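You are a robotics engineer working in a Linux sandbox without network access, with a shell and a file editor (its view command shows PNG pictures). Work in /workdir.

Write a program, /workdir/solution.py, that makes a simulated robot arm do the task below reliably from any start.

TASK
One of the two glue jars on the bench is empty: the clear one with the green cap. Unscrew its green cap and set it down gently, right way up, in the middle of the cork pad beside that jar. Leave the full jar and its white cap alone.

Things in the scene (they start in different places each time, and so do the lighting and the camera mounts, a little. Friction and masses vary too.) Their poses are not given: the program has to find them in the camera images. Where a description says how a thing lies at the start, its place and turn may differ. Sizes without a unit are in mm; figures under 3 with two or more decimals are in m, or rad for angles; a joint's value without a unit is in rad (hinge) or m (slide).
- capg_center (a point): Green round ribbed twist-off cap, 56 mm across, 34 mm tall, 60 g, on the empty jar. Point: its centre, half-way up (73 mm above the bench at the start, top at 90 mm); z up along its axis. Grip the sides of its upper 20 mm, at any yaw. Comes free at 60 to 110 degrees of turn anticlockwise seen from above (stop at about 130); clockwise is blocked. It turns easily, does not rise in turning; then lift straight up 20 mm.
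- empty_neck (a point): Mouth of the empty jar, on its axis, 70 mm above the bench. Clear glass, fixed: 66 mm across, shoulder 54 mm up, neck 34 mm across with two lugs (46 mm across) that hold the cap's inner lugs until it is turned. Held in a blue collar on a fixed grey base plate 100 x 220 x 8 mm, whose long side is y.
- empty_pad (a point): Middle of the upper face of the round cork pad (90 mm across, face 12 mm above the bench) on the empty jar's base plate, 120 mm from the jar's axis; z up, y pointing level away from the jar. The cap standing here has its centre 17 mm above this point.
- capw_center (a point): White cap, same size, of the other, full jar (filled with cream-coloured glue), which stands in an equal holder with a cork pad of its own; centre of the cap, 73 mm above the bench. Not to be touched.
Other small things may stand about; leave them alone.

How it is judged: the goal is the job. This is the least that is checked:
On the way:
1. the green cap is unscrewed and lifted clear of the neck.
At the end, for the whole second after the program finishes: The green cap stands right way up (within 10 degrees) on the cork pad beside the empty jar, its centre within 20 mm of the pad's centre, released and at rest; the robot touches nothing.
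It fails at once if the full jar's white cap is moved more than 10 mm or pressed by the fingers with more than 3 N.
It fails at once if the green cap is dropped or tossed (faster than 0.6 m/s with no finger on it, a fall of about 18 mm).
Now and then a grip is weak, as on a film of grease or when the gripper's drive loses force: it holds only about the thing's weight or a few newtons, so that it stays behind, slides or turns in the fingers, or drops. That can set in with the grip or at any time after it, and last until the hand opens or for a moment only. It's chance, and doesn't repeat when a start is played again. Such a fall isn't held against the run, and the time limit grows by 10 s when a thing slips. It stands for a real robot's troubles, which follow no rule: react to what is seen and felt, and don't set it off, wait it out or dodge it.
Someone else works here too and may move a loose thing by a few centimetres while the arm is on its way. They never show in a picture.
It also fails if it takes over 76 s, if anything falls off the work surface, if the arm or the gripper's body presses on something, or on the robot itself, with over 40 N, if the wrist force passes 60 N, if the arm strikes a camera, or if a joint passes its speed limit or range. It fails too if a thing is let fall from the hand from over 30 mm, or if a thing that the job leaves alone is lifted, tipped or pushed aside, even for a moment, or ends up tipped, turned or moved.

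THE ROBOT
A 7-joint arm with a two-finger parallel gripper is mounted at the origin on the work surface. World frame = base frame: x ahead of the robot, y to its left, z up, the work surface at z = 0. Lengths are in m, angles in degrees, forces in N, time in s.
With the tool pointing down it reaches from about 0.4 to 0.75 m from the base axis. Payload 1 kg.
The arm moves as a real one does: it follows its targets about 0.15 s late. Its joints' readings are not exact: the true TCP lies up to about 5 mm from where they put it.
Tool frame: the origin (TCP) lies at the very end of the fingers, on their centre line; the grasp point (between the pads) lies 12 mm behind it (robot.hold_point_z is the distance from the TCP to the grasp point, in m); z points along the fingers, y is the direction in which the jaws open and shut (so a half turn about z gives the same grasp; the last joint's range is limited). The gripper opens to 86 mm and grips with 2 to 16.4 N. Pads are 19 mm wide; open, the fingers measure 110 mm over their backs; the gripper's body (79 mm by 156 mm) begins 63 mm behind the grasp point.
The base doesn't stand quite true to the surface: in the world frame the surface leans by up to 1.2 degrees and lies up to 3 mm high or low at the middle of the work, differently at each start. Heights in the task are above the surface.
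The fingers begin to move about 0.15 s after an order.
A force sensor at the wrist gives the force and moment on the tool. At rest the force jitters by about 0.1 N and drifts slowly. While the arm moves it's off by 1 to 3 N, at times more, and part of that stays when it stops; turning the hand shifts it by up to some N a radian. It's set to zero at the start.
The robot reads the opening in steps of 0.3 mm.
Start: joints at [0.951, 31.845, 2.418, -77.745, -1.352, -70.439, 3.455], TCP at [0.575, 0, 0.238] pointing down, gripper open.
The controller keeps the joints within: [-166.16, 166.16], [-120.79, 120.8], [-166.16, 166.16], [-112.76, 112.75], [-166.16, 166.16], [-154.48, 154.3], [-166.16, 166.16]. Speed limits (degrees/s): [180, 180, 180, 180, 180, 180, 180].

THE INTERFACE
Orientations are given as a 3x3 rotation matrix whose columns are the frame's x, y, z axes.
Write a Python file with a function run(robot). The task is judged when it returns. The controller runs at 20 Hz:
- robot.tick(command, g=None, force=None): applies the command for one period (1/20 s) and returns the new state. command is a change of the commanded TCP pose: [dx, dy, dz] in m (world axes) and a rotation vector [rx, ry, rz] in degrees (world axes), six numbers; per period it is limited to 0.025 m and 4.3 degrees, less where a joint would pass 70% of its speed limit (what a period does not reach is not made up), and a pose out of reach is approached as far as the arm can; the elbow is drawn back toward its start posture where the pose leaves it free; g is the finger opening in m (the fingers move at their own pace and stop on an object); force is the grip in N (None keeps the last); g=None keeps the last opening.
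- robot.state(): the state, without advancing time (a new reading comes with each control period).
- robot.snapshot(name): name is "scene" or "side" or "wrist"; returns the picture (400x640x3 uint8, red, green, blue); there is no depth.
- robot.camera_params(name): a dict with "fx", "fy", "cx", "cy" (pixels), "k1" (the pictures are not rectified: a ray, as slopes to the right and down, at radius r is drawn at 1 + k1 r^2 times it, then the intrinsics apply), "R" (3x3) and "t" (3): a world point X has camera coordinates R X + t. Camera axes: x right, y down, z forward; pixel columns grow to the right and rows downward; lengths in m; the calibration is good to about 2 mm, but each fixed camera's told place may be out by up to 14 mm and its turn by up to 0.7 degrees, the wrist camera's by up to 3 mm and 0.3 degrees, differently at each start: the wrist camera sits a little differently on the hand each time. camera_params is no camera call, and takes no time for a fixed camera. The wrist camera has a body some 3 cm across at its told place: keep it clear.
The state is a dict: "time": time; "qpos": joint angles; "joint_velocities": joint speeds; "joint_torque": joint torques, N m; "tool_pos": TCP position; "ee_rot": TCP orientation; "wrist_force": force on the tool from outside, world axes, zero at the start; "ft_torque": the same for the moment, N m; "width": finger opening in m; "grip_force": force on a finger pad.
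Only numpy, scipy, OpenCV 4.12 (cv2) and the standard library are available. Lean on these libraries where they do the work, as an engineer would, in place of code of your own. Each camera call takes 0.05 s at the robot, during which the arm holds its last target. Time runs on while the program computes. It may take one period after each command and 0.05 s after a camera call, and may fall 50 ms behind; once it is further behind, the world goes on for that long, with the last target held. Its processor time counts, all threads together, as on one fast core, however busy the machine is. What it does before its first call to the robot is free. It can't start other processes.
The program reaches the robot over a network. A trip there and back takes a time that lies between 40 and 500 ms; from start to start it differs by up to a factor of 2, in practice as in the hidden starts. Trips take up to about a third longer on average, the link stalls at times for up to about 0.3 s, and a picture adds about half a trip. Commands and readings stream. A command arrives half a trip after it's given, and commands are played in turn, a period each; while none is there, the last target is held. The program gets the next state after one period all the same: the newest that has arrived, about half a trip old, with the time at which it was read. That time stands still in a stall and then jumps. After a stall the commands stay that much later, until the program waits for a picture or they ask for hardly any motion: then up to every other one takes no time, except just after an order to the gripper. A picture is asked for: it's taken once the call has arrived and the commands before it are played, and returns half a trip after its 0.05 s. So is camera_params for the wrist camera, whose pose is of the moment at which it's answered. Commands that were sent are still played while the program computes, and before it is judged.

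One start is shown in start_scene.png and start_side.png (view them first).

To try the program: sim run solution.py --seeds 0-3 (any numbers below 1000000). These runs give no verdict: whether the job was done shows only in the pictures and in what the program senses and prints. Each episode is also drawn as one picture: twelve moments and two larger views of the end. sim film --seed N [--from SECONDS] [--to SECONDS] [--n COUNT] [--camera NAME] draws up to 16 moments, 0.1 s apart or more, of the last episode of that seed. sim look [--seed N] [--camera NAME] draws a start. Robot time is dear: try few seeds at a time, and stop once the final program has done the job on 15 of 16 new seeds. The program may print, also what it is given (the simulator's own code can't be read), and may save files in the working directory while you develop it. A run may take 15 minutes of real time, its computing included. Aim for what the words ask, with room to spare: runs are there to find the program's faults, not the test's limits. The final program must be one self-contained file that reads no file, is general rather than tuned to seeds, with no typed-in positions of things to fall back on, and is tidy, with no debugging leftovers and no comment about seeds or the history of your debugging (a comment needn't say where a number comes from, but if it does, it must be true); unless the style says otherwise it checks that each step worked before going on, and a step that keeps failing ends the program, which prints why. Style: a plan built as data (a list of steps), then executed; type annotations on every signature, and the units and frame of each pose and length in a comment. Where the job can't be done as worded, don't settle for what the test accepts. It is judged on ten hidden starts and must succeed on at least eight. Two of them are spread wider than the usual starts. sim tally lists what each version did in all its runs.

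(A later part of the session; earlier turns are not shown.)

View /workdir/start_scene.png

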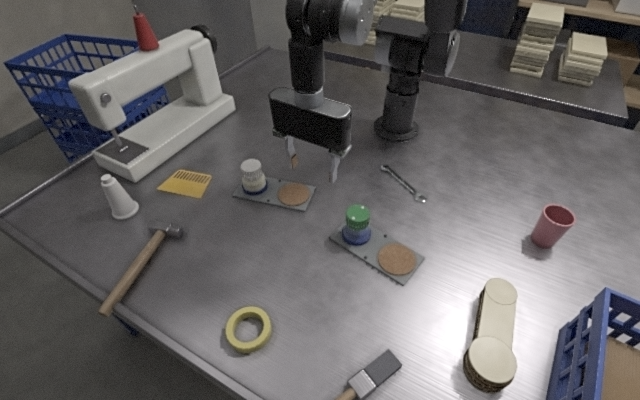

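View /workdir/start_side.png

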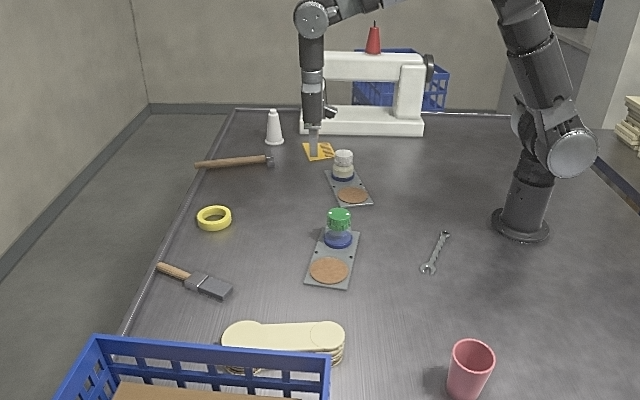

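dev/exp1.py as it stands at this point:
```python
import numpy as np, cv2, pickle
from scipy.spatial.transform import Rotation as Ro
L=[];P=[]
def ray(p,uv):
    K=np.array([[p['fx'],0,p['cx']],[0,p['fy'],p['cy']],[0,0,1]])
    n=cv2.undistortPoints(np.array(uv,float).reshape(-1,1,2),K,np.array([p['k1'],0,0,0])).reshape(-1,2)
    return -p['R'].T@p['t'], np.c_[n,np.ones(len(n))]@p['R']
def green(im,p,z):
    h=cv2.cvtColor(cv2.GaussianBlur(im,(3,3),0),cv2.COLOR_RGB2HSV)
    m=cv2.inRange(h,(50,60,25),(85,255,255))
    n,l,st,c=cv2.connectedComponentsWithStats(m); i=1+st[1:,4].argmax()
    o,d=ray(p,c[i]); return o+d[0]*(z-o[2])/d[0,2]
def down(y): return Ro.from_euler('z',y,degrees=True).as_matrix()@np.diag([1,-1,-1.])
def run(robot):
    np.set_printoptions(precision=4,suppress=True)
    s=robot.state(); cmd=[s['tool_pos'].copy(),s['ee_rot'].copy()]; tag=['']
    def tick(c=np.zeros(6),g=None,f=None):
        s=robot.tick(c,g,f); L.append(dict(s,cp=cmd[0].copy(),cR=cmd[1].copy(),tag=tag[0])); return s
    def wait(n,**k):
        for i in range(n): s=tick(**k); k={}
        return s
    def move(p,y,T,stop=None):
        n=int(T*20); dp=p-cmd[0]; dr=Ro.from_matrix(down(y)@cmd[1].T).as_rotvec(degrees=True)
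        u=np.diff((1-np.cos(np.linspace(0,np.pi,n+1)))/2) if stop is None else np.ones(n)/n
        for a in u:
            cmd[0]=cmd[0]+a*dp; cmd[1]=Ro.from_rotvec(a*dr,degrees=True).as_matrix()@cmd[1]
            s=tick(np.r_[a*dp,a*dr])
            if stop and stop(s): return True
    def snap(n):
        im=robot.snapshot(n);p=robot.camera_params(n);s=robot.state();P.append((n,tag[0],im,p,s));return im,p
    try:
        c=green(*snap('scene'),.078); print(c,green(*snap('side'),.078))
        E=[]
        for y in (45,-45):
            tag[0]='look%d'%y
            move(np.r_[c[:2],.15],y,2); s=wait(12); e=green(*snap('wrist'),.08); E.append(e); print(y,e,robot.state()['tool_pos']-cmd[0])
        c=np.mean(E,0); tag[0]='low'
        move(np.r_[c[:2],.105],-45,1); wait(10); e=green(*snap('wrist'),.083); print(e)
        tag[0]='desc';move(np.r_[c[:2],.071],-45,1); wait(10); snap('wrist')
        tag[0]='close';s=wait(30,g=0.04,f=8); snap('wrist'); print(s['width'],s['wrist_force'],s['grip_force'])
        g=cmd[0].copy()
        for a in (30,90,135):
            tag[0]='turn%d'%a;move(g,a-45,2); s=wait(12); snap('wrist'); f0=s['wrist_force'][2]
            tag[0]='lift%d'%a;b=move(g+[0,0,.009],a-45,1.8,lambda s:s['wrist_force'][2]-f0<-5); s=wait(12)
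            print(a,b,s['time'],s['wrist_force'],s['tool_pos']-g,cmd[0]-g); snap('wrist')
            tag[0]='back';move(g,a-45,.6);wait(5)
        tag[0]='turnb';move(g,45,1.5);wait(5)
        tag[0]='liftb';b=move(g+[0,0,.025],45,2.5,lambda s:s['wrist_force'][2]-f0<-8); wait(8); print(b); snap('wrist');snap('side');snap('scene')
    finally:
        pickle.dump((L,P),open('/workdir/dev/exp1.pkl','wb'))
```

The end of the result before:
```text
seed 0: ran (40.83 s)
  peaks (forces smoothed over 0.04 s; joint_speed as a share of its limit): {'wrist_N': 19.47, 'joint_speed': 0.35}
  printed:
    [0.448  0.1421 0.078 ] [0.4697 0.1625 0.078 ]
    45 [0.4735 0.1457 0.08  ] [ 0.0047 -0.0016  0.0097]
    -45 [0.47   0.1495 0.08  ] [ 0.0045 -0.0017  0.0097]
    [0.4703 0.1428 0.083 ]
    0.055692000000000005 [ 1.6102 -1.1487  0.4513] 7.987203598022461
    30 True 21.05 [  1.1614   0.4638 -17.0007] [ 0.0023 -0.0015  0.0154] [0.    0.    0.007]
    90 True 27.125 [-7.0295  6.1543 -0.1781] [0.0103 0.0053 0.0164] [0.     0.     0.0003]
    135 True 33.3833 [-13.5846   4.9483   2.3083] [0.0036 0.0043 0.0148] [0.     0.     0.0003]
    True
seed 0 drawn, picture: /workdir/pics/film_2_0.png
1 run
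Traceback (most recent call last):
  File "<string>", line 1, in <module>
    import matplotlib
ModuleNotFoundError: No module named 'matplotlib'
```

```bash
cd /workdir; python3 -c "
import cv2,numpy as np,pickle
np.set_printoptions(precision=2,suppress=True,linewidth=200)
L,P=pickle.load(open('dev/exp1.pkl','rb'))
I=[]
for n,t,im,p,s in P:
    if n=='wrist':
        C=-p['R'].T@p['t']; print(t,1000*s['ee_rot'].T@(C-s['tool_pos']),(s['ee_rot'].T@p['R'].T)[:,2]*100)
        I.append(cv2.putText(im[...,::-1].copy(),t,(5,20),0,.7,(0,0,255),2))
I.append(I[-1]*0)
cv2.imwrite('m.png',np.vstack([np.hstack(I[i:i+3]) for i in (0,3,6,9)]))
yaw=lambda R:np.degrees(np.arctan2(R[1,0],R[0,0]))
for s in L[:6]+L[6::4]:
    print('%.2f'%s['time'],s['tag'],s['cp']*1000,(s['tool_pos']-s['cp'])*1000,'%.1f %.1f'%(yaw(s['cR']),yaw(s['ee_rot'])),s['ee_rot'][:2,2]*57.3,s['wrist_force'],s['ft_torque'],'%.1f %.1f'%(s['width']*1000,s['grip_force']))
"
```

View /workdir/m.png

```text
look45 [  69.93   18.97 -144.43] [-26.16   0.19  96.52]
look-45 [  69.93   18.96 -144.43] [-26.16   0.19  96.52]
low [  69.93   18.96 -144.42] [-26.16   0.2   96.52]
desc [  69.93   18.96 -144.43] [-26.16   0.19  96.52]
close [  69.93   18.96 -144.43] [-26.16   0.19  96.52]
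turn30 [  69.93   18.97 -144.43] [-26.16   0.19  96.52]
lift30 [  69.91   18.96 -144.44] [-26.16   0.2   96.52]
turn90 [  69.93   18.98 -144.44] [-26.16   0.2   96.52]
lift90 [  69.93   18.96 -144.42] [-26.16   0.19  96.52]
turn135 [  69.94   18.96 -144.44] [-26.16   0.2   96.52]
lift135 [  69.94   18.96 -144.43] [-26.16   0.19  96.52]
liftb [  69.93   18.97 -144.43] [-26.16   0.2   96.52]
0.94 look45 [570.32   1.9  228.69] [ 0.6  -0.5   0.88] 0.1 0.1 [-1.08  0.13] [ 0.1  -0.44  0.71] [-0.   -0.02  0.  ] 85.4 0.0
1.02 look45 [569.76   2.55 228.33] [ 1.34 -1.15  1.58] 0.3 0.1 [-1.04  0.12] [ 0.33 -0.19  0.97] [ 0.   -0.02 -0.02] 85.4 0.0
1.07 look45 [568.82   3.62 227.73] [ 2.17 -2.15  1.98] 0.7 0.1 [-1.06  0.13] [0.26 0.13 0.91] [-0.02 -0.02  0.  ] 85.4 0.0
1.12 look45 [567.51   5.12 226.89] [ 3.41 -3.69  2.7 ] 1.2 0.1 [-1.08  0.13] [0.13 0.04 0.74] [-0.01 -0.02  0.01] 85.4 0.0
1.16 look45 [565.85   7.03 225.82] [ 5.17 -5.67  3.94] 1.8 0.1 [-1.06  0.12] [ 0.31 -0.28  0.89] [-0.01 -0.01  0.01] 85.4 0.0
1.18 look45 [563.83   9.34 224.52] [ 7.21 -7.99  5.3 ] 2.5 0.1 [-1.05  0.12] [ 0.33 -0.4   0.95] [-0.03 -0.01  0.01] 85.4 0.0
1.23 look45 [561.49  12.03 223.01] [  9.56 -10.64   6.8 ] 3.4 0.1 [-1.05  0.12] [ 0.41 -0.2   1.1 ] [-0.   -0.01 -0.  ] 85.4 0.0
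1.48 look45 [549.04  26.3  215.  ] [ 22.31 -24.78  14.81] 7.9 0.2 [-0.96  0.15] [ 0.16 -0.03  0.43] [-0.   -0.01 -0.  ] 85.4 0.0
1.67 look45 [532.7   45.04 204.49] [ 36.02 -39.77  27.88] 13.9 1.9 [-0.19  0.05] [ 0.57 -0.26  0.98] [-0.01 -0.01 -0.  ] 85.4 0.0
1.82 look45 [514.07  66.4  192.5 ] [ 46.87 -52.07  36.5 ] 20.8 4.9 [0.05 0.01] [ 0.19 -0.24  1.23] [-0.02  0.01 -0.01] 85.4 0.0
2.02 look45 [494.97  88.31 180.21] [ 52.05 -56.76  40.33] 27.8 10.1 [0.24 0.1 ] [ 0.33 -0.03  0.65] [-0.   -0.    0.01] 85.4 0.0
2.23 look45 [477.27 108.61 168.82] [ 52.53 -57.03  40.87] 34.3 16.5 [0.42 0.19] [-0.95 -0.39  1.32] [-0.02  0.03  0.  ] 85.4 0.0
2.42 look45 [462.7  125.32 159.44] [ 49.08 -52.92  38.85] 39.6 23.1 [0.59 0.29] [-0.56 -0.01  0.96] [-0.    0.03  0.01] 85.4 0.0
2.67 look45 [452.69 136.8  153.  ] [ 35.72 -37.52  30.82] 43.3 31.5 [0.69 0.48] [-1.61  0.53  0.58] [ 0.02  0.11 -0.  ] 85.4 0.0
2.82 look45 [448.21 141.93 150.12] [ 31.46 -32.96  27.33] 44.9 35.0 [0.86 0.48] [-1.09 -0.43  0.93] [-0.07  0.06  0.02] 85.4 0.0
3.06 look45 [448.03 142.15 150.  ] [ 15.37 -14.01  16.83] 45.0 40.9 [0.89 0.64] [-1.28 -0.35  1.35] [-0.01  0.06  0.02] 85.4 0.0
3.27 look45 [448.03 142.15 150.  ] [ 7.09 -3.48 11.39] 45.0 44.2 [0.93 0.72] [-1.54 -0.44  1.23] [-0.02  0.07  0.02] 85.4 0.0
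3.47 look45 [448.03 142.15 150.  ] [ 5.06 -0.46 10.51] 45.0 45.2 [1.05 0.73] [-1.83 -0.35  1.  ] [-0.02  0.06  0.01] 85.4 0.0
4.63 look-45 [448.03 142.15 150.  ] [ 4.72 -1.6   9.67] 43.8 44.9 [0.99 0.75] [-1.63 -0.31  0.95] [-0.03  0.08  0.01] 85.4 0.0
4.88 look-45 [448.03 142.15 150.  ] [ 4.52 -1.65  9.67] 38.4 44.9 [0.95 0.73] [-1.71 -0.52  0.91] [-0.02  0.06  0.01] 85.4 0.0
5.04 look-45 [448.03 142.15 150.  ] [ 4.63 -1.67  9.78] 29.2 44.7 [0.98 0.74] [-1.69 -0.73  0.96] [-0.03  0.07 -0.01] 85.4 0.0
5.27 look-45 [448.03 142.15 150.  ] [ 4.5  -1.68  9.63] 17.2 41.9 [0.98 0.68] [-1.25 -0.94  1.04] [-0.04  0.06  0.02] 85.4 0.0
5.45 look-45 [448.03 142.15 150.  ] [ 4.43 -1.62  9.63] 3.5 36.2 [1.03 0.58] [-1.55 -0.4   1.17] [0.01 0.06 0.  ] 85.4 0.0
5.65 look-45 [448.03 142.15 150.  ] [ 4.41 -1.48  9.58] -10.5 26.5 [1.1 0.4] [-1.33 -0.16  1.34] [0.01 0.03 0.01] 85.4 0.0
5.82 look-45 [448.03 142.15 150.  ] [ 4.37 -1.36  9.52] -23.5 16.3 [1.14 0.2 ] [-0.4  -0.42  1.18] [-0.01  0.04  0.  ] 85.4 0.0
6.08 look-45 [448.03 142.15 150.  ] [ 4.31 -1.14  9.41] -34.2 -1.4 [ 1.13 -0.15] [0.2  0.36 1.15] [-0.01 -0.01  0.01] 85.4 0.0
6.28 look-45 [448.03 142.15 150.  ] [ 4.28 -0.97  9.32] -41.6 -15.6 [ 1.04 -0.43] [ 0.03 -0.45  1.04] [-0.   -0.02  0.  ] 85.4 0.0
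6.47 look-45 [448.03 142.15 150.  ] [ 4.27 -0.81  9.24] -44.9 -26.8 [ 0.93 -0.64] [ 0.7  -0.86  0.98] [-0.01 -0.02 -0.01] 85.4 0.0
6.67 look-45 [448.03 142.15 150.  ] [ 4.28 -0.71  9.16] -45.0 -36.8 [ 0.8 -0.8] [ 1.58 -0.91  1.17] [-0.03 -0.02 -0.02] 85.4 0.0
6.83 look-45 [448.03 142.15 150.  ] [ 4.28 -0.67  9.12] -45.0 -41.8 [ 0.72 -0.88] [ 1.73 -1.18  1.08] [-0.04 -0.05 -0.01] 85.4 0.0
7.07 look-45 [448.03 142.15 150.  ] [ 4.31 -0.79  9.17] -45.0 -44.8 [ 0.69 -0.91] [ 1.64 -1.25  1.02] [-0.05 -0.05 -0.01] 85.4 0.0
8.23 low [449.32 142.44 147.55] [ 3.21 -1.98 12.13] -45.0 -45.1 [ 0.73 -0.94] [ 2.1  -0.99  0.97] [-0.04 -0.06 -0.01] 85.4 0.0
8.50 low [454.5  143.63 137.71] [-1.98 -3.16 21.96] -45.0 -45.1 [ 0.73 -0.94] [ 2.12 -0.95  0.9 ] [-0.04 -0.07 -0.03] 85.4 0.0
8.69 low [461.74 145.29 123.98] [-8.82 -4.58 35.28] -45.0 -45.1 [ 0.76 -0.92] [ 1.66 -1.18  0.94] [-0.06 -0.04 -0.01] 85.4 0.0
8.88 low [468.27 146.79 111.59] [-11.36  -5.09  45.19] -45.0 -45.1 [ 1.13 -0.73] [ 1.72 -1.1   1.43] [-0.04 -0.04 -0.02] 85.4 0.0
9.09 low [471.59 147.55 105.28] [-10.71  -5.29  35.57] -45.0 -45.1 [ 0.64 -0.94] [ 1.24 -1.55  1.37] [-0.05 -0.05 -0.02] 85.4 0.0
9.28 low [471.74 147.58 105.  ] [-4.33 -4.01 22.53] -45.0 -45.1 [ 0.56 -1.  ] [ 1.93 -1.07  1.33] [-0.04 -0.06 -0.01] 85.4 0.0
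9.45 low [471.74 147.58 105.  ] [ 1.37 -2.57 13.6 ] -45.0 -45.1 [ 0.62 -0.98] [ 1.81 -1.12  1.11] [-0.04 -0.05 -0.  ] 85.4 0.0
10.60 desc [471.74 147.58 104.79] [ 4.67 -1.62  9.78] -45.0 -45.1 [ 0.73 -0.95] [ 1.94 -1.08  1.2 ] [-0.03 -0.05 -0.02] 85.4 0.0
10.78 desc [471.74 147.58 100.02] [ 4.56 -1.63 14.65] -45.0 -45.1 [ 0.73 -0.94] [ 1.71 -1.25  1.06] [-0.03 -0.04 -0.01] 85.4 0.0
10.99 desc [471.74 147.58  90.66] [ 4.41 -1.5  23.93] -45.0 -45.1 [ 0.72 -0.93] [ 1.55 -0.92  0.97] [-0.02 -0.03 -0.01] 85.4 0.0
11.19 desc [471.74 147.58  80.28] [ 5.05 -1.42 32.69] -45.0 -45.1 [ 0.9  -0.85] [ 1.44 -1.02  0.82] [-0.05 -0.02 -0.01] 85.4 0.0
11.38 desc [471.74 147.58  72.85] [ 5.83 -1.12 34.95] -45.0 -45.1 [ 1.08 -0.78] [ 1.72 -1.31  1.23] [-0.01 -0.04 -0.02] 85.4 0.0
11.59 desc [471.74 147.58  71.  ] [ 4.55 -1.58 24.17] -45.0 -45.1 [ 0.76 -0.91] [ 1.55 -0.94  1.05] [-0.06 -0.06 -0.01] 85.4 0.0
11.78 desc [471.74 147.58  71.  ] [ 4.53 -1.61 15.7 ] -45.0 -45.1 [ 0.73 -0.93] [ 2.06 -1.49  0.98] [-0.05 -0.06 -0.01] 85.4 0.0
11.92 desc [471.74 147.58  71.  ] [ 4.4  -1.68 11.49] -45.0 -45.1 [ 0.71 -0.95] [ 2.25 -1.26  1.07] [-0.03 -0.06 -0.01] 85.4 0.0
13.12 close [471.74 147.58  71.  ] [ 4.18 -1.79  8.84] -45.0 -45.1 [ 0.64 -0.98] [ 1.85 -1.09  1.05] [-0.04 -0.05 -0.02] 85.4 0.0
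13.28 close [471.74 147.58  71.  ] [ 4.18 -1.8   8.83] -45.0 -45.1 [ 0.64 -0.98] [ 1.79 -1.17  1.1 ] [-0.04 -0.07 -0.02] 85.4 0.0
13.53 close [471.74 147.58  71.  ] [ 4.08 -1.81  8.88] -45.0 -45.0 [ 0.63 -0.99] [ 1.69 -1.01  1.  ] [-0.04 -0.02 -0.  ] 79.4 0.0
13.68 close [471.74 147.58  71.  ] [ 4.47 -1.67  9.48] -45.0 -45.1 [ 0.72 -0.95] [ 2.01 -1.01  0.81] [-0.03 -0.06 -0.03] 55.7 8.0
13.92 close [471.74 147.58  71.  ] [ 4.38 -1.68  9.53] -45.0 -45.1 [ 0.71 -0.94] [ 1.63 -1.17  0.38] [-0.04 -0.06 -0.02] 55.7 8.0
14.11 close [471.74 147.58  71.  ] [ 4.45 -1.66  9.62] -45.0 -45.1 [ 0.72 -0.94] [ 1.69 -1.03  0.47] [-0.05 -0.05 -0.03] 55.7 8.0
14.32 close [471.74 147.58  71.  ] [ 4.47 -1.66  9.66] -45.0 -45.1 [ 0.73 -0.94] [ 1.63 -1.02  0.49] [-0.03 -0.04 -0.04] 55.7 8.0
15.47 turn30 [471.74 147.58  71.  ] [ 4.48 -1.66  9.67] -45.0 -45.1 [ 0.73 -0.94] [ 1.72 -1.19  0.41] [-0.05 -0.04 -0.01] 55.7 8.0
15.67 turn30 [471.74 147.58  71.  ] [ 4.49 -1.66  9.67] -43.9 -45.1 [ 0.73 -0.94] [ 1.62 -1.16  0.35] [-0.03 -0.05  0.  ] 55.7 8.0
15.85 turn30 [471.74 147.58  71.  ] [ 4.49 -1.65  9.67] -41.4 -45.1 [ 0.73 -0.94] [ 1.65 -1.06  0.51] [-0.04 -0.04  0.  ] 55.7 8.0
16.02 turn30 [471.74 147.58  71.  ] [ 4.39 -1.63  9.62] -37.8 -44.7 [ 0.72 -0.94] [ 1.73 -1.41  0.54] [-0.02 -0.05 -0.02] 55.7 8.0
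16.24 turn30 [471.74 147.58  71.  ] [ 4.5  -1.67  9.71] -33.5 -43.0 [ 0.77 -0.91] [ 1.78 -1.2   0.48] [-0.04 -0.04 -0.01] 55.7 8.0
16.40 turn30 [471.74 147.58  71.  ] [ 4.48 -1.69  9.69] -28.8 -40.8 [ 0.8  -0.89] [ 1.19 -1.3   0.46] [-0.05 -0.05 -0.02] 55.7 8.0
16.59 turn30 [471.74 147.58  71.  ] [ 4.51 -1.71  9.71] -24.3 -37.2 [ 0.85 -0.83] [ 1.31 -0.98  0.19] [-0.05 -0.02 -0.  ] 55.7 8.0
16.85 turn30 [471.74 147.58  71.  ] [ 4.5  -1.72  9.7 ] -20.3 -31.8 [ 0.93 -0.75] [ 1.5  -0.74  0.69] [-0.03 -0.04 -0.02] 55.7 8.0
17.07 turn30 [471.74 147.58  71.  ] [ 4.52 -1.81  9.74] -17.2 -26.9 [ 0.99 -0.67] [ 1.27 -0.93  0.47] [-0.02 -0.03  0.01] 55.7 8.0
17.25 turn30 [471.74 147.58  71.  ] [ 4.54 -1.87  9.78] -15.4 -22.9 [ 1.04 -0.6 ] [ 0.81 -0.57  0.51] [-0.01 -0.04 -0.01] 55.7 8.0
17.40 turn30 [471.74 147.58  71.  ] [ 4.54 -1.84  9.76] -15.0 -20.0 [ 1.07 -0.55] [ 0.71 -0.54  0.35] [-0.02 -0.01 -0.02] 55.7 8.0
17.65 turn30 [471.74 147.58  71.  ] [ 4.51 -1.73  9.72] -15.0 -16.6 [ 1.09 -0.48] [ 0.78 -0.28 -0.02] [-0.02 -0.01 -0.01] 55.7 8.0
17.85 turn30 [471.74 147.58  71.  ] [ 4.5 -1.7  9.7] -15.0 -15.3 [ 1.1  -0.46] [ 0.74 -0.02  0.18] [-0.01 -0.01 -0.01] 55.7 8.0
19.06 lift30 [471.74 147.58  71.25] [ 4.72 -1.52  9.7 ] -15.0 -15.1 [ 1.17 -0.43] [ 0.77 -0.51  0.45] [-0.01 -0.01 -0.  ] 55.7 8.0
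19.27 lift30 [471.74 147.58  72.25] [ 4.46 -1.63  8.44] -15.0 -15.1 [ 1.11 -0.45] [ 0.79 -0.22  0.38] [-0.02 -0.03  0.  ] 55.7 8.0
19.49 lift30 [471.74 147.58  73.25] [ 4.39 -1.6   7.44] -15.0 -15.1 [ 1.09 -0.45] [ 0.82 -0.51  0.28] [-0.02 -0.01 -0.01] 55.7 8.0
19.65 lift30 [471.74 147.58  74.25] [ 4.53 -1.7   6.91] -15.0 -15.1 [ 1.09 -0.46] [ 0.92 -0.09  0.48] [-0.01 -0.02 -0.01] 55.7 8.0
19.88 lift30 [471.74 147.58  75.25] [ 4.19 -1.75  6.32] -15.0 -15.1 [ 1.02 -0.48] [ 0.69 -0.2   0.43] [-0.01 -0.02 -0.01] 55.7 8.0
20.10 lift30 [471.74 147.58  76.25] [ 4.03 -1.82  5.83] -15.0 -15.1 [ 0.97 -0.5 ] [ 0.82 -0.23  0.48] [-0.   -0.02 -0.  ] 55.7 8.0
20.25 lift30 [471.74 147.58  77.25] [ 3.86 -1.83  5.14] -15.0 -15.1 [ 0.93 -0.51] [ 0.86 -0.11 -0.05] [-0.02 -0.04  0.01] 55.7 8.0
20.48 lift30 [471.74 147.58  78.  ] [ 3.68 -1.78  4.68] -15.0 -15.1 [ 0.94 -0.49] [ 2.88 -0.4  -8.36] [-0.03 -0.41  0.01] 55.7 7.9
20.69 lift30 [471.74 147.58  78.  ] [ 2.74 -1.54  5.65] -15.0 -15.1 [ 0.84 -0.47] [  3.7    0.03 -15.02] [ 0.07 -0.53  0.02] 55.7 8.0
20.89 lift30 [471.74 147.58  78.  ] [ 2.3 -1.5  7.8] -15.0 -15.1 [ 0.8  -0.48] [  1.9   -0.26 -15.5 ] [ 0.11 -0.26 -0.01] 55.7 7.9
21.97 back [471.74 147.58  77.88] [ 4.14 -1.91  9.91] -15.0 -15.1 [ 1.04 -0.47] [ -2.29   0.41 -14.87] [0.16 0.57 0.01] 55.7 8.0
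22.14 back [471.74 147.58  75.41] [ 4.14 -1.9  12.38] -15.0 -15.1 [ 1.05 -0.47] [ -2.5    0.42 -14.82] [ 0.16  0.62 -0.01] 55.7 8.0
22.36 back [471.74 147.58  72.03] [ 4.3  -1.93 15.76] -15.0 -15.1 [ 1.08 -0.46] [ -2.72   0.43 -14.79] [ 0.13  0.63 -0.  ] 55.7 8.0
22.57 back [471.74 147.58  71.  ] [ 4.63 -1.94 16.79] -15.0 -15.1 [ 1.14 -0.45] [ -2.49  -0.02 -14.83] [ 0.07  0.63 -0.01] 55.7 8.0
22.77 back [471.74 147.58  71.  ] [ 5.39 -2.04 16.8 ] -15.0 -15.1 [ 1.31 -0.42] [ -3.42   0.14 -14.72] [ 0.1   0.81 -0.02] 55.7 8.0
22.94 turn90 [471.74 147.58  71.  ] [ 6.44 -1.21 16.31] -13.5 -14.9 [ 1.47 -0.38] [-5.57  0.32 -4.2 ] [0.06 1.21 0.03] 55.7 8.0
23.17 turn90 [471.74 147.58  71.  ] [ 7.6  -1.43 15.37] -9.3 -15.0 [ 1.61 -0.37] [-5.32  0.09 -2.12] [0.07 1.21 0.01] 55.7 8.0
23.38 turn90 [471.74 147.58  71.  ] [ 7.62 -1.41 15.36] -2.6 -15.0 [ 1.63 -0.36] [-5.34  0.25 -1.79] [0.09 1.2  0.01] 55.7 8.0
23.56 turn90 [471.74 147.58  71.  ] [ 7.74 -1.02 15.36] 5.7 -14.0 [ 1.67 -0.32] [-5.27  0.89 -1.5 ] [ 0.24  1.25 -0.04] 55.7 8.0
23.77 turn90 [471.74 147.58  71.  ] [ 8.08 -0.26 15.2 ] 15.0 -10.0 [ 1.54 -0.31] [-8.83  1.83  8.19] [ 0.35  1.84 -0.09] 55.7 8.0
23.94 turn90 [471.74 147.58  71.  ] [ 8.37  0.22 15.15] 24.3 -4.9 [ 1.57 -0.19] [-8.75  1.96  9.83] [ 0.46  1.93 -0.1 ] 55.7 8.0
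24.06 turn90 [471.74 147.58  71.  ] [ 8.8   0.59 15.2 ] 32.6 -0.5 [ 1.66 -0.07] [-9.51  2.39  9.19] [ 0.51  1.84 -0.09] 55.7 8.0
24.37 turn90 [471.74 147.58  71.  ] [14.32  1.97 16.09] 39.3 13.1 [2.43 0.46] [-5.21  3.43  6.33] [ 0.74  0.96 -0.07] 55.7 8.0
24.54 turn90 [471.74 147.58  71.  ] [13.94  3.35 16.1 ] 43.5 20.2 [2.38 0.72] [-5.9   4.35  7.14] [ 1.    1.11 -0.1 ] 55.7 8.0
24.75 turn90 [471.74 147.58  71.  ] [13.06  4.62 16.08] 45.0 28.2 [2.23 0.95] [-7.96  5.4   8.03] [ 1.28  1.4  -0.11] 55.7 8.1
24.97 turn90 [471.74 147.58  71.  ] [12.64  5.92 16.05] 45.0 36.1 [2.12 1.19] [-8.6   6.84  8.8 ] [ 1.53  1.56 -0.12] 55.7 8.1
25.17 turn90 [471.74 147.58  71.  ] [12.22  6.67 15.99] 45.0 41.3 [2.03 1.34] [-9.36  7.    9.46] [ 1.64  1.72 -0.14] 55.7 8.1
25.38 turn90 [471.74 147.58  71.  ] [12.2   7.15 16.  ] 45.0 44.2 [2.03 1.39] [-9.56  7.64  9.8 ] [ 1.76  1.8  -0.12] 55.7 8.2
26.67 lift90 [471.74 147.58  71.25] [10.29  5.26 16.03] 45.0 45.0 [2.04 1.38] [-6.83  6.19  0.08] [ 1.39  1.19 -0.03] 55.7 8.0
26.88 lift90 [471.74 147.58  71.25] [10.29  5.27 16.03] 45.0 45.0 [2.04 1.38] [-6.86  6.18  0.17] [ 1.39  1.21 -0.02] 55.7 8.0
26.92 lift90 [471.74 147.58  71.25] [10.29  5.28 16.02] 45.0 45.0 [2.04 1.39] [-6.77  6.29  0.  ] [ 1.4   1.18 -0.02] 55.7 8.0
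28.35 back [471.74 147.58  71.21] [10.38  5.38 16.22] 45.0 45.0 [2.07 1.4 ] [-7.07  6.03 -0.04] [ 1.37  1.22 -0.02] 55.7 8.0
28.42 back [471.74 147.58  71.09] [10.38  5.39 16.34] 45.0 45.0 [2.07 1.4 ] [-7.16  6.28  0.16] [ 1.38  1.24 -0.02] 55.7 8.0
28.68 back [471.74 147.58  71.  ] [10.32  5.35 16.47] 45.0 45.0 [2.08 1.41] [-6.78  6.15 -0.86] [ 1.36  1.17 -0.04] 55.7 8.0
28.93 back [471.74 147.58  71.  ] [10.41  5.42 16.47] 45.0 45.0 [2.07 1.41] [-6.98  6.32  0.18] [ 1.39  1.25 -0.02] 55.7 8.1
29.13 turn135 [471.74 147.58  71.  ] [10.42  5.43 16.47] 45.3 45.0 [2.07 1.41] [-7.18  6.17  0.78] [ 1.4   1.26 -0.  ] 55.7 8.1
29.33 turn135 [471.74 147.58  71.  ] [10.44  5.47 16.44] 47.5 45.0 [2.07 1.41] [-7.19  6.12  1.12] [ 1.39  1.26 -0.01] 55.7 8.1
29.55 turn135 [471.74 147.58  71.  ] [10.45  5.49 16.43] 51.6 45.0 [2.07 1.41] [-7.14  6.19  1.04] [ 1.39  1.27 -0.01] 55.7 8.1
29.76 turn135 [471.74 147.58  71.  ] [10.48  5.58 16.43] 57.3 45.2 [2.07 1.42] [-7.1   6.51  1.25] [ 1.4   1.25 -0.03] 55.7 8.1
29.95 turn135 [471.74 147.58  71.  ] [10.58  6.04 16.45] 64.0 46.5 [2.08 1.47] [-7.17  6.97  0.76] [ 1.5   1.27 -0.06] 55.7 8.1
30.12 turn135 [471.74 147.58  71.  ] [10.18  6.23 16.34] 71.0 49.0 [2.   1.51] [-7.96  6.86  1.7 ] [ 1.58  1.4  -0.07] 55.7 8.1
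30.29 turn135 [471.74 147.58  71.  ] [ 9.92  6.31 15.89] 77.7 53.2 [1.74 1.49] [-10.01   6.63   4.85] [ 1.49  1.87 -0.1 ] 55.7 8.2
30.56 turn135 [471.74 147.58  71.  ] [ 8.47  6.65 14.62] 83.4 61.4 [1.26 1.54] [-13.26   6.28   9.23] [ 1.54  2.35 -0.12] 55.7 8.2
30.75 turn135 [471.74 147.58  71.  ] [ 7.45  7.16 14.27] 87.5 68.0 [1.01 1.64] [-14.93   7.59   9.24] [ 1.66  2.58 -0.14] 55.7 8.2
30.93 turn135 [471.74 147.58  71.  ] [ 6.37  7.25 14.01] 89.7 74.3 [0.75 1.67] [-15.45   7.08   9.84] [ 1.66  2.77 -0.13] 55.7 8.2
31.11 turn135 [471.74 147.58  71.  ] [ 5.23  6.5  13.58] 90.0 79.7 [0.48 1.62] [-16.12   6.03   8.92] [ 1.48  2.91 -0.13] 56.0 8.2
31.31 turn135 [471.74 147.58  71.  ] [ 4.23  5.4  13.26] 90.0 84.5 [0.22 1.56] [-16.47   5.89   9.16] [ 1.37  3.05 -0.2 ] 56.0 8.2
31.55 turn135 [471.74 147.58  71.  ] [ 3.55  6.2  13.18] 90.0 88.3 [0.09 1.62] [-17.38   6.75   9.95] [ 1.61  3.19 -0.28] 55.7 8.2
32.82 lift135 [471.74 147.58  71.25] [ 3.54  4.47 14.35] 90.0 89.6 [0.33 1.65] [-13.89   5.05   2.74] [ 1.29  2.47 -0.21] 55.7 8.1
33.01 lift135 [471.74 147.58  71.25] [ 3.53  4.47 14.34] 90.0 89.6 [0.33 1.65] [-14.11   4.97   2.7 ] [ 1.3   2.45 -0.21] 55.7 8.1
33.24 lift135 [471.74 147.58  71.25] [ 3.55  4.44 14.4 ] 90.0 89.6 [0.35 1.66] [-13.54   5.03   1.77] [ 1.27  2.4  -0.2 ] 55.7 8.1
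34.36 back [471.74 147.58  71.25] [ 3.65  4.33 14.57] 90.0 89.6 [0.33 1.65] [-13.39   4.86   2.44] [ 1.23  2.4  -0.19] 56.0 8.1
34.59 back [471.74 147.58  71.16] [ 3.64  4.32 14.67] 90.0 89.6 [0.33 1.65] [-13.56   4.77   2.34] [ 1.23  2.42 -0.21] 56.0 8.1
34.77 back [471.74 147.58  71.04] [ 3.65  4.33 14.78] 90.0 89.6 [0.33 1.65] [-13.5    4.83   2.31] [ 1.25  2.4  -0.21] 56.0 8.1
34.98 back [471.74 147.58  71.  ] [ 3.65  4.29 14.84] 90.0 89.6 [0.34 1.65] [-13.43   4.75   2.34] [ 1.25  2.41 -0.21] 56.0 8.1
35.18 back [471.74 147.58  71.  ] [ 3.66  4.2  14.81] 90.0 89.7 [0.33 1.64] [-13.62   4.74   2.93] [ 1.21  2.42 -0.18] 56.0 8.1
35.38 turnb [471.74 147.58  71.  ] [ 3.66  4.23 14.8 ] 88.1 89.7 [0.33 1.64] [-13.61   4.6    3.4 ] [ 1.19  2.44 -0.18] 56.0 8.1
35.55 turnb [471.74 147.58  71.  ] [ 3.67  4.23 14.79] 82.6 89.7 [0.32 1.64] [-13.69   4.64   3.36] [ 1.21  2.43 -0.19] 56.0 8.1
35.78 turnb [471.74 147.58  71.  ] [ 3.66  4.19 14.78] 74.5 89.5 [0.33 1.63] [-13.58   4.41   3.16] [ 1.17  2.42 -0.11] 56.0 8.1
35.98 turnb [471.74 147.58  71.  ] [ 4.41  2.86 15.31] 65.1 86.4 [0.48 1.52] [-13.07   2.97   5.24] [0.89 2.34 0.02] 56.0 8.2
36.18 turnb [471.74 147.58  71.  ] [ 5.28  1.5  15.78] 56.2 80.1 [0.7 1.4] [-12.95   1.93   5.5 ] [0.67 2.25 0.1 ] 56.2 8.3
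36.38 turnb [471.74 147.58  71.  ] [ 5.75  1.86 15.61] 49.3 71.5 [0.92 1.39] [-11.81   2.34   3.39] [0.71 2.06 0.08] 56.2 8.2
36.59 turnb [471.74 147.58  71.  ] [ 6.55  2.26 15.36] 45.5 62.0 [1.19 1.33] [-10.     3.11   1.81] [0.75 1.77 0.08] 56.2 8.1
36.73 turnb [471.74 147.58  71.  ] [ 7.24  2.46 15.37] 45.0 56.0 [1.38 1.28] [-9.26  3.08  0.95] [0.75 1.6  0.05] 56.2 8.1
36.98 liftb [471.74 147.58  71.5 ] [ 8.44  2.62 15.14] 45.0 48.4 [1.65 1.2 ] [-7.71  3.11  1.08] [0.71 1.38 0.04] 56.2 8.1
37.16 liftb [471.74 147.58  71.5 ] [ 8.83  2.57 15.24] 45.0 45.9 [1.74 1.16] [-7.54  2.93  1.19] [0.7  1.31 0.03] 56.2 8.1
37.38 liftb [471.74 147.58  71.5 ] [ 8.91  2.53 15.27] 45.0 45.3 [1.75 1.15] [-7.26  2.62  0.97] [0.69 1.29 0.05] 56.2 8.1
```

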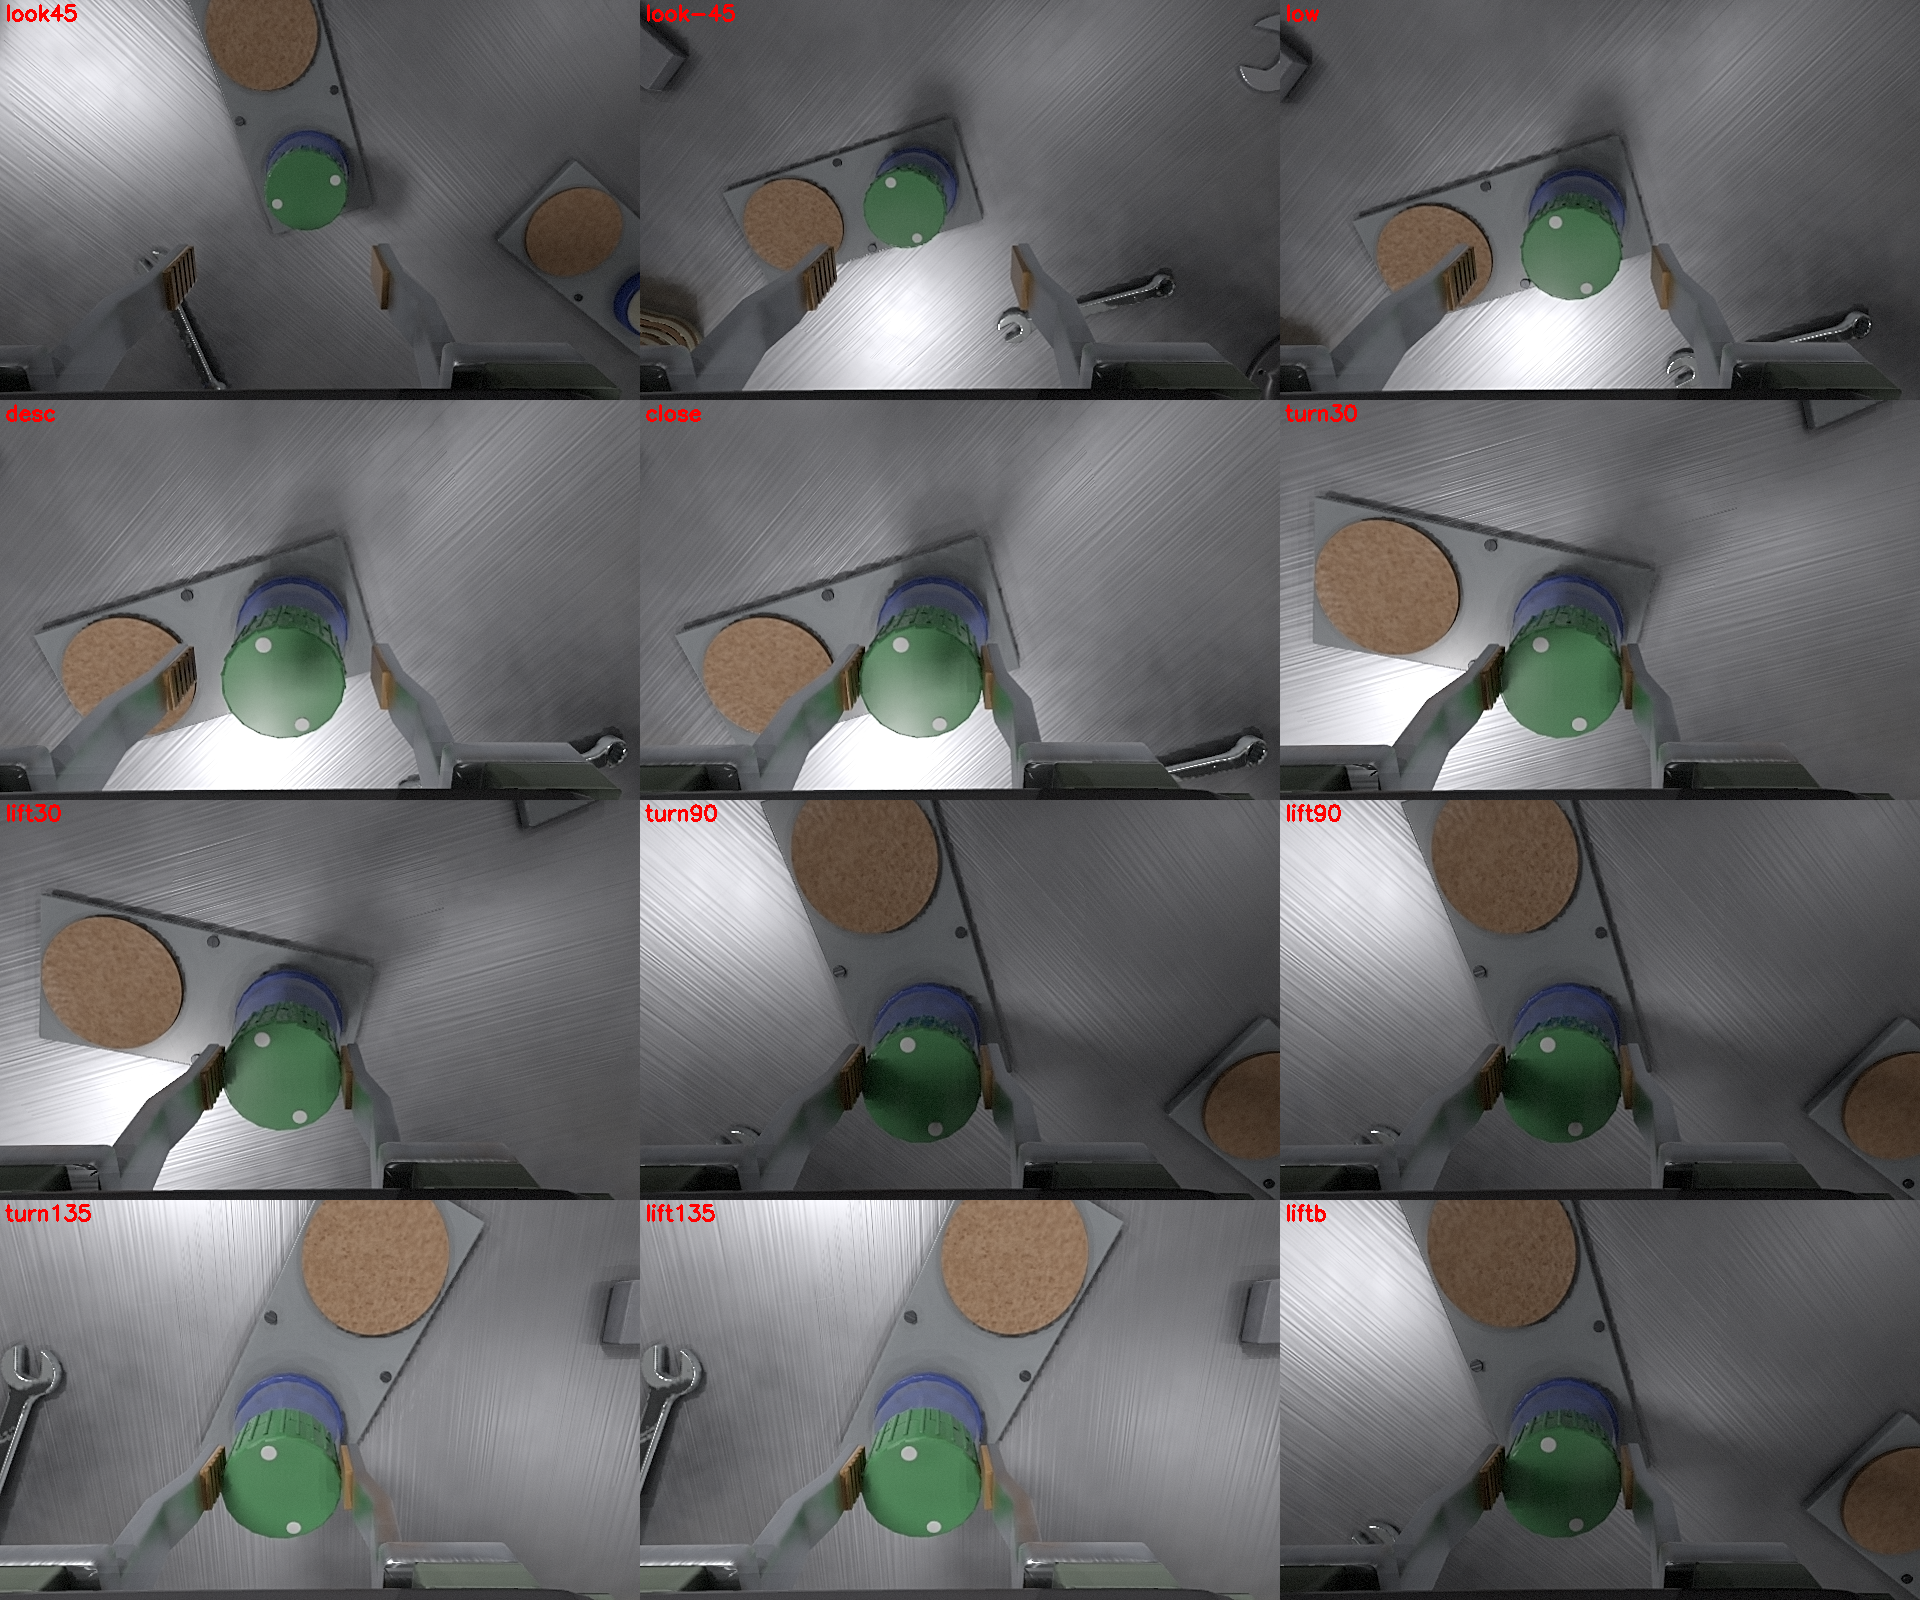

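```bash
cd /workdir; cat > dev/an1.py <<'E'
import cv2,numpy as np,pickle
from scipy.optimize import least_squares
np.set_printoptions(precision=2,suppress=True,linewidth=200)
L,P=pickle.load(open('dev/exp1.pkl','rb'))
A=np.linspace(0,2*np.pi,72,endpoint=False);U=np.c_[np.cos(A),np.sin(A)]
def und(p,uv):
    K=np.array([[p['fx'],0,p['cx']],[0,p['fy'],p['cy']],[0,0,1]])
    return cv2.undistortPoints(np.array(uv,float).reshape(-1,1,2),K,np.array([p['k1'],0,0,0])).reshape(-1,2)
def fit(p,c,r,h,z):
    n=und(p,c);sup=(n@U.T).max(0)*p['fx']+.5
    M=np.vstack([np.c_[r*U,np.zeros(72)],np.c_[r*U,-h*np.ones(72)]])
    o=-p['R'].T@p['t'];d=np.r_[n.mean(0),1]@p['R'];x=o+d*(z-o[2])/d[2]
    def f(x):
        q=(M+x)@p['R'].T+p['t'];return (q[:,:2]/q[:,2:]@U.T).max(0)*p['fx']-sup
    s=least_squares(f,x,loss='soft_l1',x_scale=.001);return s.x*1000,np.std(s.fun).round(2)
I=[]
for n,t,im,p,s in P:
    if n!='wrist':continue
    f=cv2.GaussianBlur(im,(3,3),0).astype(np.float32);r,g,b=cv2.split(f);S=r+g+b+20
    G=(g-np.maximum(r,b))/S;K=(r-b)/S
    out=[]
    for m,a in (((G>.04),(.028,.034,.09)),((K>.07)&(r>g),(.045,.002,.012))):
        m=cv2.morphologyEx(m.astype(np.uint8),cv2.MORPH_OPEN,np.ones((3,3)))
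        c=max(cv2.findContours(m,0,1)[0],key=cv2.contourArea);out.append(fit(p,c,*a))
    print(t,'cap',*out[0],'in tool',s['ee_rot'].T@(out[0][0]-1000*s['tool_pos']),'pad',*out[1])
    print('     ',s['qpos'],s['joint_torque'])
    I.append(np.clip(np.dstack([G*0,G*1500,K*1000]),0,255).astype(np.uint8))
cv2.imwrite('m.png',np.vstack([np.hstack(I[i:i+3]) for i in (0,3,6,9)]))
E
python3 dev/an1.py
```

View /workdir/m.png

```text
look45 cap [474.01 145.94  93.57] 0.94 in tool [17.45 11.04 66.51] pad [529.52 254.43  13.11] 6.73
      [  17.4    24.68    3.44 -104.71   -1.43  -49.47  -23.51] [  3.57 -13.41  -5.26  10.75   0.49  -0.61  -0.19]
look-45 cap [469.19 150.67  89.58] 1.1 in tool [  3.09 -19.18  70.14] pad [512.61 234.    64.06] 9.34
      [ 32.29  30.46 -16.39 -98.74   9.05 -51.78  57.56] [ -3.97 -36.17   0.54   4.52  -1.59   0.7    0.2 ]
low cap [468.14 148.96  91.83] 1.31 in tool [-8.45  3.73 22.52] pad [525.21 252.06  24.14] 1.13
      [ 28.23  35.21 -11.46 -98.24   7.45 -46.95  58.83] [ -4.05 -38.74   0.54   4.05  -1.58   0.67   0.21]
desc cap [469.02 148.49  91.96] 2.97 in tool [ -6.55   3.01 -12.25] pad [540.76 284.07 -18.84] 11.45
      [  26.72   37.78   -9.2  -100.37    6.68  -42.13   59.55] [ -4.05 -32.99   0.53   3.51  -1.53   0.68   0.23]
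close cap [470.43 149.35  92.87] 3.36 in tool [ -6.26   1.71 -12.32] pad [528.94 258.32  15.38] 6.79
      [  26.08   37.38   -8.22 -100.68    5.76  -41.99   60.34] [ -4.07 -40.02   0.6    3.63  -1.53   0.65   0.24]
turn30 cap [470.34 146.01  95.81] 2.48 in tool [ -5.52   1.65 -14.84] pad [528.13 252.28  23.34] 0.54
      [  21.32   35.25   -1.43 -103.32    0.04  -40.49   35.17] [  3.53 -18.5   -6.39   9.74   0.59  -0.73  -0.21]
lift30 cap [469.76 145.37  96.45] 1.29 in tool [-5.61  1.91 -8.76] pad [529.32 251.2   24.52] 0.55
      [  22.25   34.95   -2.82 -102.58    1.23  -41.68   34.14] [  1.88 -47.33  -8.42  15.13  -0.98   1.48  -0.22]
turn90 cap [471.57 141.44  92.15] 2.74 in tool [-15.24   0.73  -5.52] pad [529.12 252.21  21.54] 4.82
      [  15.57   33.      6.23 -105.26   -4.42  -39.59  -20.89] [ -0.14 -18.3   -9.6   11.66  -1.23   0.69  -0.31]
lift90 cap [471.63 141.52  92.27] 2.87 in tool [-15.29   0.72  -5.49] pad [529.16 252.28  21.48] 4.7
      [  16.95   33.36    4.29 -104.63   -2.77  -39.69  -22.41] [ -0.15 -18.44  -9.81  11.79  -1.25   0.08  -0.29]
turn135 cap [476.94 144.07  97.43] 1.47 in tool [ -7.61   1.78 -12.05] pad [530.87 253.42  20.51] 4.65
      [  15.15   33.26    6.36 -104.87   -3.13  -41.18  -66.83] [ -0.98 -18.33  -9.86  14.4   -2.04   1.67  -0.54]
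lift135 cap [477.   144.34  97.52] 1.44 in tool [ -7.21   1.73 -11.9 ] pad [530.65 253.77  20.02] 4.75
      [  16.45   33.61    4.51 -104.26   -1.61  -41.34  -68.25] [ -0.8  -18.52  -9.96  14.37  -1.9    1.7   -0.51]
liftb cap [473.79 142.25  94.53] 2.19 in tool [-10.16   0.73  -8.13] pad [528.54 252.98  19.28] 6.72
      [  26.42   37.01   -9.78 -100.18    9.53  -41.6   -33.46] [ -6.61 -28.23  -1.84  10.18  -2.75   1.13   0.19]
```

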